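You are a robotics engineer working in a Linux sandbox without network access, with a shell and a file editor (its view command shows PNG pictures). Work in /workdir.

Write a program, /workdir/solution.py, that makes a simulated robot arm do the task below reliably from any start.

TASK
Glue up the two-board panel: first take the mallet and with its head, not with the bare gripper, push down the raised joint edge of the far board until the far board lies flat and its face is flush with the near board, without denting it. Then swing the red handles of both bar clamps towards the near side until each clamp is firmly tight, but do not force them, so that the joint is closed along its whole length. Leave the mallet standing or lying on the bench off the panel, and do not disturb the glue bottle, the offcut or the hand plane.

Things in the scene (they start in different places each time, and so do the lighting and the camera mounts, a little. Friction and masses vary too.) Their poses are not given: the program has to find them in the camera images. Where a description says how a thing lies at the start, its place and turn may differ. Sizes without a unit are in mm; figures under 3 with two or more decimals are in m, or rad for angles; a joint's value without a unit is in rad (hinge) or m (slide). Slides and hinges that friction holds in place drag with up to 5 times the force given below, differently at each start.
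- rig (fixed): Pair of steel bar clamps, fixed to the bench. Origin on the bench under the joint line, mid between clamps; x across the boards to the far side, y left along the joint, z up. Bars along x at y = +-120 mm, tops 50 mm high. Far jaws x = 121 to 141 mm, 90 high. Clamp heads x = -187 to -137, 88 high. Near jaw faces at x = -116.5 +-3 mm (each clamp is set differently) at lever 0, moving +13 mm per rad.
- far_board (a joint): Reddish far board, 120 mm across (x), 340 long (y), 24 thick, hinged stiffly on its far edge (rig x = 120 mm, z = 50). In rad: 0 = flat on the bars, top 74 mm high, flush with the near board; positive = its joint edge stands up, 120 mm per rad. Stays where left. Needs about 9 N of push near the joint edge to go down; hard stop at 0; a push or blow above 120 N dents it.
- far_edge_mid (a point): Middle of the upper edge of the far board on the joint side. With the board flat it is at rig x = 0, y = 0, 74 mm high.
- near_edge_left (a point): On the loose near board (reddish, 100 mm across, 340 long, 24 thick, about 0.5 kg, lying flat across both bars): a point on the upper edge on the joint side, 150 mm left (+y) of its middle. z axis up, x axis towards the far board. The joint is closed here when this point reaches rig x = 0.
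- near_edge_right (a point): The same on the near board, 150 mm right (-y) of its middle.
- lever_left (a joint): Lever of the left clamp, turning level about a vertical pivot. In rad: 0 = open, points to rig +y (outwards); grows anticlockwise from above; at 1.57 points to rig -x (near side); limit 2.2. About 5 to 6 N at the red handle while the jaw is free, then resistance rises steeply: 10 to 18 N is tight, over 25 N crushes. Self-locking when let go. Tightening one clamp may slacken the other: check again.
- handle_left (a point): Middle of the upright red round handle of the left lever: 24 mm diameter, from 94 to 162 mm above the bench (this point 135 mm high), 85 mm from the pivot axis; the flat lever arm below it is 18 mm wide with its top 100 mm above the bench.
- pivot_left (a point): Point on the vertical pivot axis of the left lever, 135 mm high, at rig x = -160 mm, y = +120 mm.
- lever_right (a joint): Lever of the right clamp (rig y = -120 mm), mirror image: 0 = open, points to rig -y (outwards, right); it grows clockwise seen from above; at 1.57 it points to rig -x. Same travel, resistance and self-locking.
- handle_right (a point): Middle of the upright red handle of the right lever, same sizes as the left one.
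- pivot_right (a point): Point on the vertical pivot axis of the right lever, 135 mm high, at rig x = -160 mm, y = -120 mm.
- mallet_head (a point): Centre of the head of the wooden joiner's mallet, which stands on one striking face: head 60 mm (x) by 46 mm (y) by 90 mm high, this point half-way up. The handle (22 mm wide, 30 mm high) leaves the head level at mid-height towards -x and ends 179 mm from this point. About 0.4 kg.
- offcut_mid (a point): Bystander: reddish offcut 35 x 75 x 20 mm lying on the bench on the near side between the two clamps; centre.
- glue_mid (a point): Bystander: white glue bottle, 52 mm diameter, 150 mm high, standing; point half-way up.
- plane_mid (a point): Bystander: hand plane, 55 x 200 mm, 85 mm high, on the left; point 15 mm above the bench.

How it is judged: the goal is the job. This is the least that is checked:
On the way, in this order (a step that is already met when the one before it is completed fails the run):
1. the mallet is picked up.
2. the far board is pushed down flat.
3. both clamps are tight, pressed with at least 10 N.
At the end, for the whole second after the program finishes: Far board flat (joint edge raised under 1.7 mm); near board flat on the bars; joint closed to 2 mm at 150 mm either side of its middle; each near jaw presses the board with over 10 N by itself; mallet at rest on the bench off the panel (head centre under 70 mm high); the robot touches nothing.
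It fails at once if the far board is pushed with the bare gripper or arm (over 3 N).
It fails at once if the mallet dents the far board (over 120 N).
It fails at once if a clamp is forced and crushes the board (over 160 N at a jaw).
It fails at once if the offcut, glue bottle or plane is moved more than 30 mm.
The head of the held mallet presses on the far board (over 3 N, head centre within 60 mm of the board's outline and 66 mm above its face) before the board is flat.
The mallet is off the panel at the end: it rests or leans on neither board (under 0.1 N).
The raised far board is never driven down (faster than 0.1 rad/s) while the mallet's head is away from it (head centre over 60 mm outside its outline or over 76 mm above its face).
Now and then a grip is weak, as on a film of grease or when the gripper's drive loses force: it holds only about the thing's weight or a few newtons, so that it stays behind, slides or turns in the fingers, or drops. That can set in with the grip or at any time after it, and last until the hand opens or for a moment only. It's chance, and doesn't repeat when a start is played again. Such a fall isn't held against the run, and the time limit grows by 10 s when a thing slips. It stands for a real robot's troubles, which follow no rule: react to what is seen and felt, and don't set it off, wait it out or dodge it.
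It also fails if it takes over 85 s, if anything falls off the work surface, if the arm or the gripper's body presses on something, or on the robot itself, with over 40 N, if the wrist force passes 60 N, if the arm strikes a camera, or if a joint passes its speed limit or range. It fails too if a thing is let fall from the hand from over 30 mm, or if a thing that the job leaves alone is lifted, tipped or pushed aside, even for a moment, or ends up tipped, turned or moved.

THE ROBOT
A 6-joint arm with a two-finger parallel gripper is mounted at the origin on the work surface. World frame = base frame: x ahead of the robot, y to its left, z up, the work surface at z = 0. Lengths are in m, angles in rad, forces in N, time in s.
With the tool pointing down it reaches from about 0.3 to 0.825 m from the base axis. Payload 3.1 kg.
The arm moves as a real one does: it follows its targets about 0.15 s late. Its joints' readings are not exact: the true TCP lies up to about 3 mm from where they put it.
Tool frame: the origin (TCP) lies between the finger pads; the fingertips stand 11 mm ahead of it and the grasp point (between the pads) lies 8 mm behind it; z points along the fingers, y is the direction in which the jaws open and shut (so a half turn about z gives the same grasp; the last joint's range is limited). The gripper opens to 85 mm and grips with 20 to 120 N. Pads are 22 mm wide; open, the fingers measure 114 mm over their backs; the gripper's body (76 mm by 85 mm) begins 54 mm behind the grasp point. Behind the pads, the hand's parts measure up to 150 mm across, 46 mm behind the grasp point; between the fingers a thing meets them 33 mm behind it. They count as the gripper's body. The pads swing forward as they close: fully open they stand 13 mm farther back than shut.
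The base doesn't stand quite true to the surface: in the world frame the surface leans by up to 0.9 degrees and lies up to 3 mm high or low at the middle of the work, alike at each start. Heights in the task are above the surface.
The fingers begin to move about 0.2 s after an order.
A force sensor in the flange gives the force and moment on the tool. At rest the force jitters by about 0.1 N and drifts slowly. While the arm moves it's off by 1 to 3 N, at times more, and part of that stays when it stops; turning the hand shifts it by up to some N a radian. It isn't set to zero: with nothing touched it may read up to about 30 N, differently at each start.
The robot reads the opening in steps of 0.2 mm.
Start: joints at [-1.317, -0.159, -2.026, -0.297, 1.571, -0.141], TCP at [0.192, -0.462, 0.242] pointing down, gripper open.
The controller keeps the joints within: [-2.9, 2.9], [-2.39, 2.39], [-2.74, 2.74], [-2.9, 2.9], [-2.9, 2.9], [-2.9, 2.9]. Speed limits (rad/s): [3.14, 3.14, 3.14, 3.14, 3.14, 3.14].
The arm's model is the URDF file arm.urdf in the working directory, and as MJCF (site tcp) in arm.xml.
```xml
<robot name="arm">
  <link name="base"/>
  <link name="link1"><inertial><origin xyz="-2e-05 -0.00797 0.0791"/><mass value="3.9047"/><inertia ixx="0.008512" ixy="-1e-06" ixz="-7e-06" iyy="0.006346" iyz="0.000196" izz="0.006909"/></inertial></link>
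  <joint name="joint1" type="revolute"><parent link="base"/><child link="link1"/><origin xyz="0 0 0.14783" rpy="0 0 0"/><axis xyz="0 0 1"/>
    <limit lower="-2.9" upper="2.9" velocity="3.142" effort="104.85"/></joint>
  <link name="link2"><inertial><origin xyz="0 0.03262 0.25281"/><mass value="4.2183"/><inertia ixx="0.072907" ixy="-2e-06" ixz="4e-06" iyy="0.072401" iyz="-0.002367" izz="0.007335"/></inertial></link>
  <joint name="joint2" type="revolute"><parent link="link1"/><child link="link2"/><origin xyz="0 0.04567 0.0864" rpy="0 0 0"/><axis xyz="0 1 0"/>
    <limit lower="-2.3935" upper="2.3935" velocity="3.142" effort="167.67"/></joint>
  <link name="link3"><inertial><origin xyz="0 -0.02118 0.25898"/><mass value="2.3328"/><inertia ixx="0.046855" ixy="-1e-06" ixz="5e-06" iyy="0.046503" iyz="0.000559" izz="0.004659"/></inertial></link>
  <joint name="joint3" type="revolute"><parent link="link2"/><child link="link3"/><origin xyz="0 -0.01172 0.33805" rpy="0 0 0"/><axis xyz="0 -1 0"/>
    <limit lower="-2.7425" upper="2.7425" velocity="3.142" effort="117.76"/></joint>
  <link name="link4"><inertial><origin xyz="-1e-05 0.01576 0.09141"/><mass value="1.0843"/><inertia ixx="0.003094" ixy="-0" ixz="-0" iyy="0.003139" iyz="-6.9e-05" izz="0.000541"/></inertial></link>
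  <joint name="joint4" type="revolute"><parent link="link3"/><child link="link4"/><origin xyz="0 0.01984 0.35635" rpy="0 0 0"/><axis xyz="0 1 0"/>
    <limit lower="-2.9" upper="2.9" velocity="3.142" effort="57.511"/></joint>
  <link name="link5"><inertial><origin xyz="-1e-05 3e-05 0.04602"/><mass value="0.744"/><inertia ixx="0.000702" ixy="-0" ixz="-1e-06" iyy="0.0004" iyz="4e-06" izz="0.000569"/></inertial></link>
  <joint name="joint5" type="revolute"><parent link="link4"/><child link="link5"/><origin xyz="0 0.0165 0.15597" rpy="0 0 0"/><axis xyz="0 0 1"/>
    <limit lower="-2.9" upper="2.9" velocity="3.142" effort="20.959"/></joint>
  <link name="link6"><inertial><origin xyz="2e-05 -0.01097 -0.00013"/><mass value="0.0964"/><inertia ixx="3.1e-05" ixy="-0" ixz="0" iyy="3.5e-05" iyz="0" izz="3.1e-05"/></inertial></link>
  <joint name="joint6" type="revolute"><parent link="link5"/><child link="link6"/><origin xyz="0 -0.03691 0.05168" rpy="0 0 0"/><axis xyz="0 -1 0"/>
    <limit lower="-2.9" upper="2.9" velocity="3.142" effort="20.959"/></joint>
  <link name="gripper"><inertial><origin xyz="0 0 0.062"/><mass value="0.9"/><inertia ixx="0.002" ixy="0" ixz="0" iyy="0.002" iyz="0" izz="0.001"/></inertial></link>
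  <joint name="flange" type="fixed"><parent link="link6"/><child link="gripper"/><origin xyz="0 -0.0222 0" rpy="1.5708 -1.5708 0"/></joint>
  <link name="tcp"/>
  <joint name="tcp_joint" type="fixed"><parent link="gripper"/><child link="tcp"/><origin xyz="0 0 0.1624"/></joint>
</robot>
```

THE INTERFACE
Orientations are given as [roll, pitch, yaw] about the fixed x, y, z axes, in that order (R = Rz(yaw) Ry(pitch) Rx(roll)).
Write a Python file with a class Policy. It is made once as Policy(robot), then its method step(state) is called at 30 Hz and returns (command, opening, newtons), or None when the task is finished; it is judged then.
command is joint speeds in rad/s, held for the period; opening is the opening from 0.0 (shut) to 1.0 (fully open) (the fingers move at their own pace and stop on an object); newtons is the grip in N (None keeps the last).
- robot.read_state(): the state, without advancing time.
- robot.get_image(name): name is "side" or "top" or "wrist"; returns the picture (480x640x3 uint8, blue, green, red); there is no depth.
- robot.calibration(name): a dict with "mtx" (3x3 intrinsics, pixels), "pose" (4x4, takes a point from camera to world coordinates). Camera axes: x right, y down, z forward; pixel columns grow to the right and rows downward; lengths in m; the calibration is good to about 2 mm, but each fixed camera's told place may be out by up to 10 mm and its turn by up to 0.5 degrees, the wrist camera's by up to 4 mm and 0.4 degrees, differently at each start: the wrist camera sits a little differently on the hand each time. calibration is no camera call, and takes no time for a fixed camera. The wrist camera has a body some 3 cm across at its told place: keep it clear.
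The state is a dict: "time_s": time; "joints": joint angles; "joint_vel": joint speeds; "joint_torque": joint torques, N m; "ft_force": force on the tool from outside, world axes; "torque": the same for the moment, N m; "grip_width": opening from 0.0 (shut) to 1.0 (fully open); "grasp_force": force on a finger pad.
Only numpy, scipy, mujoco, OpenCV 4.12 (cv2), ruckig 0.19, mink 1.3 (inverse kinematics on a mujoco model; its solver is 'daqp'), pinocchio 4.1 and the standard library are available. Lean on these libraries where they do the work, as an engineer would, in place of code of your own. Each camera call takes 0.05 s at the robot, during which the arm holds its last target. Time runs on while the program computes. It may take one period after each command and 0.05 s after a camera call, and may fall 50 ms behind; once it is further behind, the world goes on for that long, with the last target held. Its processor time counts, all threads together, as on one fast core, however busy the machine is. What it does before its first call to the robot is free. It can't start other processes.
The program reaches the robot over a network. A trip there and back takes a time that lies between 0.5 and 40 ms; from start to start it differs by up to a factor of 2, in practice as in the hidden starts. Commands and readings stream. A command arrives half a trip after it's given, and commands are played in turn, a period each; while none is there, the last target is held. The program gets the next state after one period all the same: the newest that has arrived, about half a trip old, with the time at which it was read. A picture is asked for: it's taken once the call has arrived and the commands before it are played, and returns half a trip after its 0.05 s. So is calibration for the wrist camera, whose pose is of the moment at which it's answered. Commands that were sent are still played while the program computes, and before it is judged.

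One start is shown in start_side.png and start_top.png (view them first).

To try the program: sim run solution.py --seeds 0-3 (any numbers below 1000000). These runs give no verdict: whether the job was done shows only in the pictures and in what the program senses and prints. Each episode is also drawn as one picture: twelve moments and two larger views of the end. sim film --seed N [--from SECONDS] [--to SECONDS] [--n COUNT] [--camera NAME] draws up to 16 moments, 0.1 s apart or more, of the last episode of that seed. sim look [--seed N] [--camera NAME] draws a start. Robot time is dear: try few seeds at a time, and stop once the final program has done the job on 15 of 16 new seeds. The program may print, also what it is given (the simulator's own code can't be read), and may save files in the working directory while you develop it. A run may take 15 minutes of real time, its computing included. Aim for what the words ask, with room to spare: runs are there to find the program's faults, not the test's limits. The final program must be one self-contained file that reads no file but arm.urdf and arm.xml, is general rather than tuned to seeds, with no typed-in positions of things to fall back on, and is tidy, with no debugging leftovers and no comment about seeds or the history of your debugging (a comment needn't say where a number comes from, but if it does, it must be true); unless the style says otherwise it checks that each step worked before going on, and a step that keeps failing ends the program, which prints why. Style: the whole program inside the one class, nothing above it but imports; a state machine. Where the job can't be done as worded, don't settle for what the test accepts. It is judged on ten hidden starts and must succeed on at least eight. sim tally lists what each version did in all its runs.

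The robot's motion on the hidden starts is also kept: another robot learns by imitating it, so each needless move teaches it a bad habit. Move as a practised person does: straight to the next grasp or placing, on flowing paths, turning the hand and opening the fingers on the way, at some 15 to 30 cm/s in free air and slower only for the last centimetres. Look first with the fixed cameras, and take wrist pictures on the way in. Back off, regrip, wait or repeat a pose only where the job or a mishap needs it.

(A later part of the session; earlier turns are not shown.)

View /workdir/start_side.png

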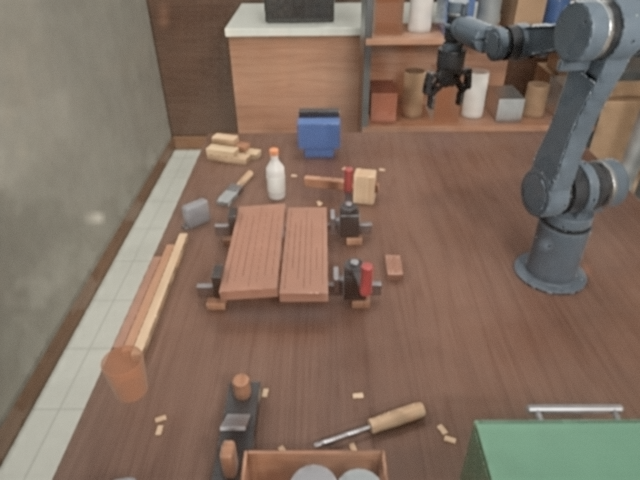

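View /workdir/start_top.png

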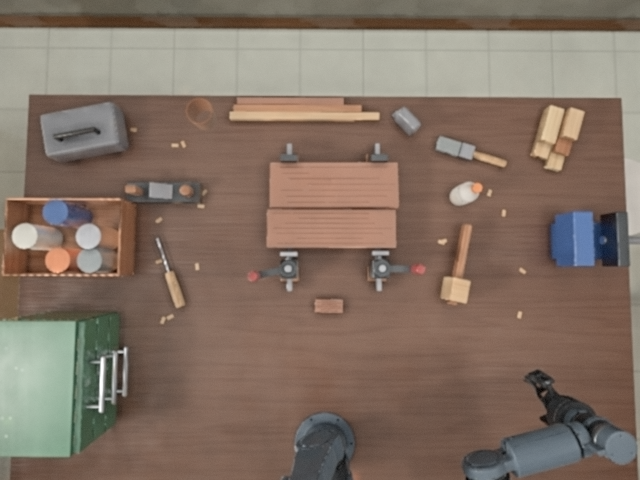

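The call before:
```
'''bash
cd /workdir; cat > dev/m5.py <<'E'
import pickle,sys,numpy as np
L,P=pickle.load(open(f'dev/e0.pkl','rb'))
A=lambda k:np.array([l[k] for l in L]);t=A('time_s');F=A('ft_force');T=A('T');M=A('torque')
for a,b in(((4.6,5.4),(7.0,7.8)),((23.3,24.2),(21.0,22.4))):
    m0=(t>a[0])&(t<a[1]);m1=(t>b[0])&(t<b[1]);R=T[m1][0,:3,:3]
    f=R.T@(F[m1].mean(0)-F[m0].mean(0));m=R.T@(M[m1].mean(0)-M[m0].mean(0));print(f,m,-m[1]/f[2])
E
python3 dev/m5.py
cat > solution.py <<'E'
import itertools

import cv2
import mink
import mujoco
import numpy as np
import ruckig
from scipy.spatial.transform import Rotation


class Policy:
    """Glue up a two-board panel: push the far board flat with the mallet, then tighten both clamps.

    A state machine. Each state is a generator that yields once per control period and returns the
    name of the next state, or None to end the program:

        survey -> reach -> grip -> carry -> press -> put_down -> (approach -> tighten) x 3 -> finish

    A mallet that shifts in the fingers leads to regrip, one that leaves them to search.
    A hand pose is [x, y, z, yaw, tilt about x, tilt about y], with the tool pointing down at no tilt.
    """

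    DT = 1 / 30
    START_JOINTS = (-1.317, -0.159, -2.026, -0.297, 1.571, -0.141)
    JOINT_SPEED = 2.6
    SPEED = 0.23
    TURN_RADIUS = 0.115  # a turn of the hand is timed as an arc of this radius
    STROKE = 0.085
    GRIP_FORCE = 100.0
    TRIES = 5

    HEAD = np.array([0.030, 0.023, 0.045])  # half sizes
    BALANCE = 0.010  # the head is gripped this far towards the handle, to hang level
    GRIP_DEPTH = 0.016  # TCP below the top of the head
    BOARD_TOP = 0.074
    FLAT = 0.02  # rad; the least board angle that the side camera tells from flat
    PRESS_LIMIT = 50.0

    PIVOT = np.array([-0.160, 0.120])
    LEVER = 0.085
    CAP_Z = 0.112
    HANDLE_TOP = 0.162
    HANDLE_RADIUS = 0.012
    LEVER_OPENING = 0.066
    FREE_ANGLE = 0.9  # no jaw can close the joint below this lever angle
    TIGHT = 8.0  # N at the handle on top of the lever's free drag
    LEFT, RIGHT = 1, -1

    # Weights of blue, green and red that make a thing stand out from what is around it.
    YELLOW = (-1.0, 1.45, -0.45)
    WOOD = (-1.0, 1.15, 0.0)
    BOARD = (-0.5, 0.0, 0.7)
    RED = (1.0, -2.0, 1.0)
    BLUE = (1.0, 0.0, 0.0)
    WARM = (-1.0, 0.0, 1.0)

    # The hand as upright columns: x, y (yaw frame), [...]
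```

View /workdir/dev/a.png

```text
[-0.15104507 -0.12299494  4.5303401 ] [ 7.72508693e-03 -7.18356886e-02  7.50279501e-05] 0.01585657745174865
[ 0.14256367 -0.15368826  3.96220212] [ 1.05630406e-02 -6.05486250e-02 -2.24361415e-06] 0.015281558856076571
0 reach 0.106 mal [ 0.417 -0.247  0.045] ang [np.float64(0.25), np.float64(0.25)] bottle [array([ 0.805, -0.409]), array([ 0.716, -0.394])] board 0.08 goal -0.6 0.046 68
    carry 67 0.178 put 65 0.195 0.006 0.017 0.29314521100438734
1 reach 0.044 mal [ 0.515 -0.355  0.045] ang [np.float64(0.24), np.float64(0.06)] bottle [array([ 0.65 , -0.396])] board 0.077 goal 1.49 0.046 73
    carry 72 0.177 put 75 0.194 0.006 0.018 0.29234945698801074
2 reach 0.042 mal [ 0.4   -0.256  0.045] ang [np.float64(0.1), np.float64(0.01)] bottle [array([ 0.693, -0.395])] board 0.066 goal -0.21 0.046 67
    carry 70 0.176 put 63 0.193 0.005 0.014 0.2839293943707161
3 reach 0.038 mal [ 0.449 -0.378  0.045] ang [np.float64(0.11), np.float64(0.19)] bottle [array([ 1.037, -0.523]), array([ 0.637, -0.345])] board 0.064 goal -1.19 0.046 63
    carry 79 0.229 put 81 0.229 0.007 0.017 0.3006961433479875
4 reach 0.04 mal [ 0.304 -0.314  0.045] ang [np.float64(0.08), np.float64(0.24)] bottle [array([ 1.197, -0.209]), array([ 1.197, -0.312]), array([ 1.198, -0.373]), array([ 1.044, -0.481]), array([ 0.971, -0.493]), array([ 0.685, -0.332])] board 0.07 goal -1.23 0.046 51
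    carry 90 0.256 put 76 0.229 0.009 0.022 0.30025572318159816
5 reach 0.04 mal [ 0.422 -0.531  0.045] ang [np.float64(0.16), np.float64(0.21)] bottle [array([ 0.8  , -0.354]), array([ 0.653, -0.351])] board 0.073 goal 0.49 0.046 60
    carry 118 0.229 put 65 0.194 0.009 0.019 0.2678914868995827
6 reach 0.042 mal [ 0.499 -0.307  0.045] ang [np.float64(0.06), np.float64(0.17)] bottle [array([ 0.65 , -0.337])] board 0.063 goal 1.4 0.046 73
    carry 73 0.176 put 77 0.193 0.007 0.019 0.27414871405323127
7 reach 0.047 mal [ 0.455 -0.312  0.045] ang [np.float64(0.12), np.float64(0.23)] bottle [array([ 0.719, -0.368])] board 0.064 goal -0.82 0.046 67
    carry 77 0.176 put 64 0.193 0.006 0.016 0.28608527658769767
8 reach 0.055 mal [ 0.395 -0.409  0.045] ang [np.float64(0.03), np.float64(0.11)] bottle [array([ 0.8  , -0.319]), array([ 0.787, -0.369]), array([ 0.64, -0.39])] board 0.071 goal 1.55 0.046 69
    carry 92 0.226 put 94 0.226 0.006 0.018 0.2648554901397481
9 reach 0.039 mal [ 0.341 -0.256  0.045] ang [np.float64(0.18), np.float64(0.13)] bottle [array([ 0.798, -0.324]), array([ 0.784, -0.375]), array([ 0.686, -0.376])] board 0.081 goal -1.08 0.046 60
    carry 80 0.226 put 78 0.229 0.007 0.019 0.26510080784072254
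10 reach 0.039 mal [ 0.366 -0.294  0.045] ang [np.float64(0.06), np.float64(0.14)] bottle [array([ 0.646, -0.376])] board 0.073 goal -0.57 0.046 60
    carry 85 0.256 put 93 0.256 0.007 0.018 0.2764089539061351
11 reach 0.036 mal [ 0.453 -0.343  0.045] ang [np.float64(0.13), np.float64(0.21)] bottle [array([ 0.673, -0.41 ])] board 0.067 goal 0.49 0.046 66
    carry 71 0.176 put 66 0.193 0.005 0.015 0.254621039359496
```

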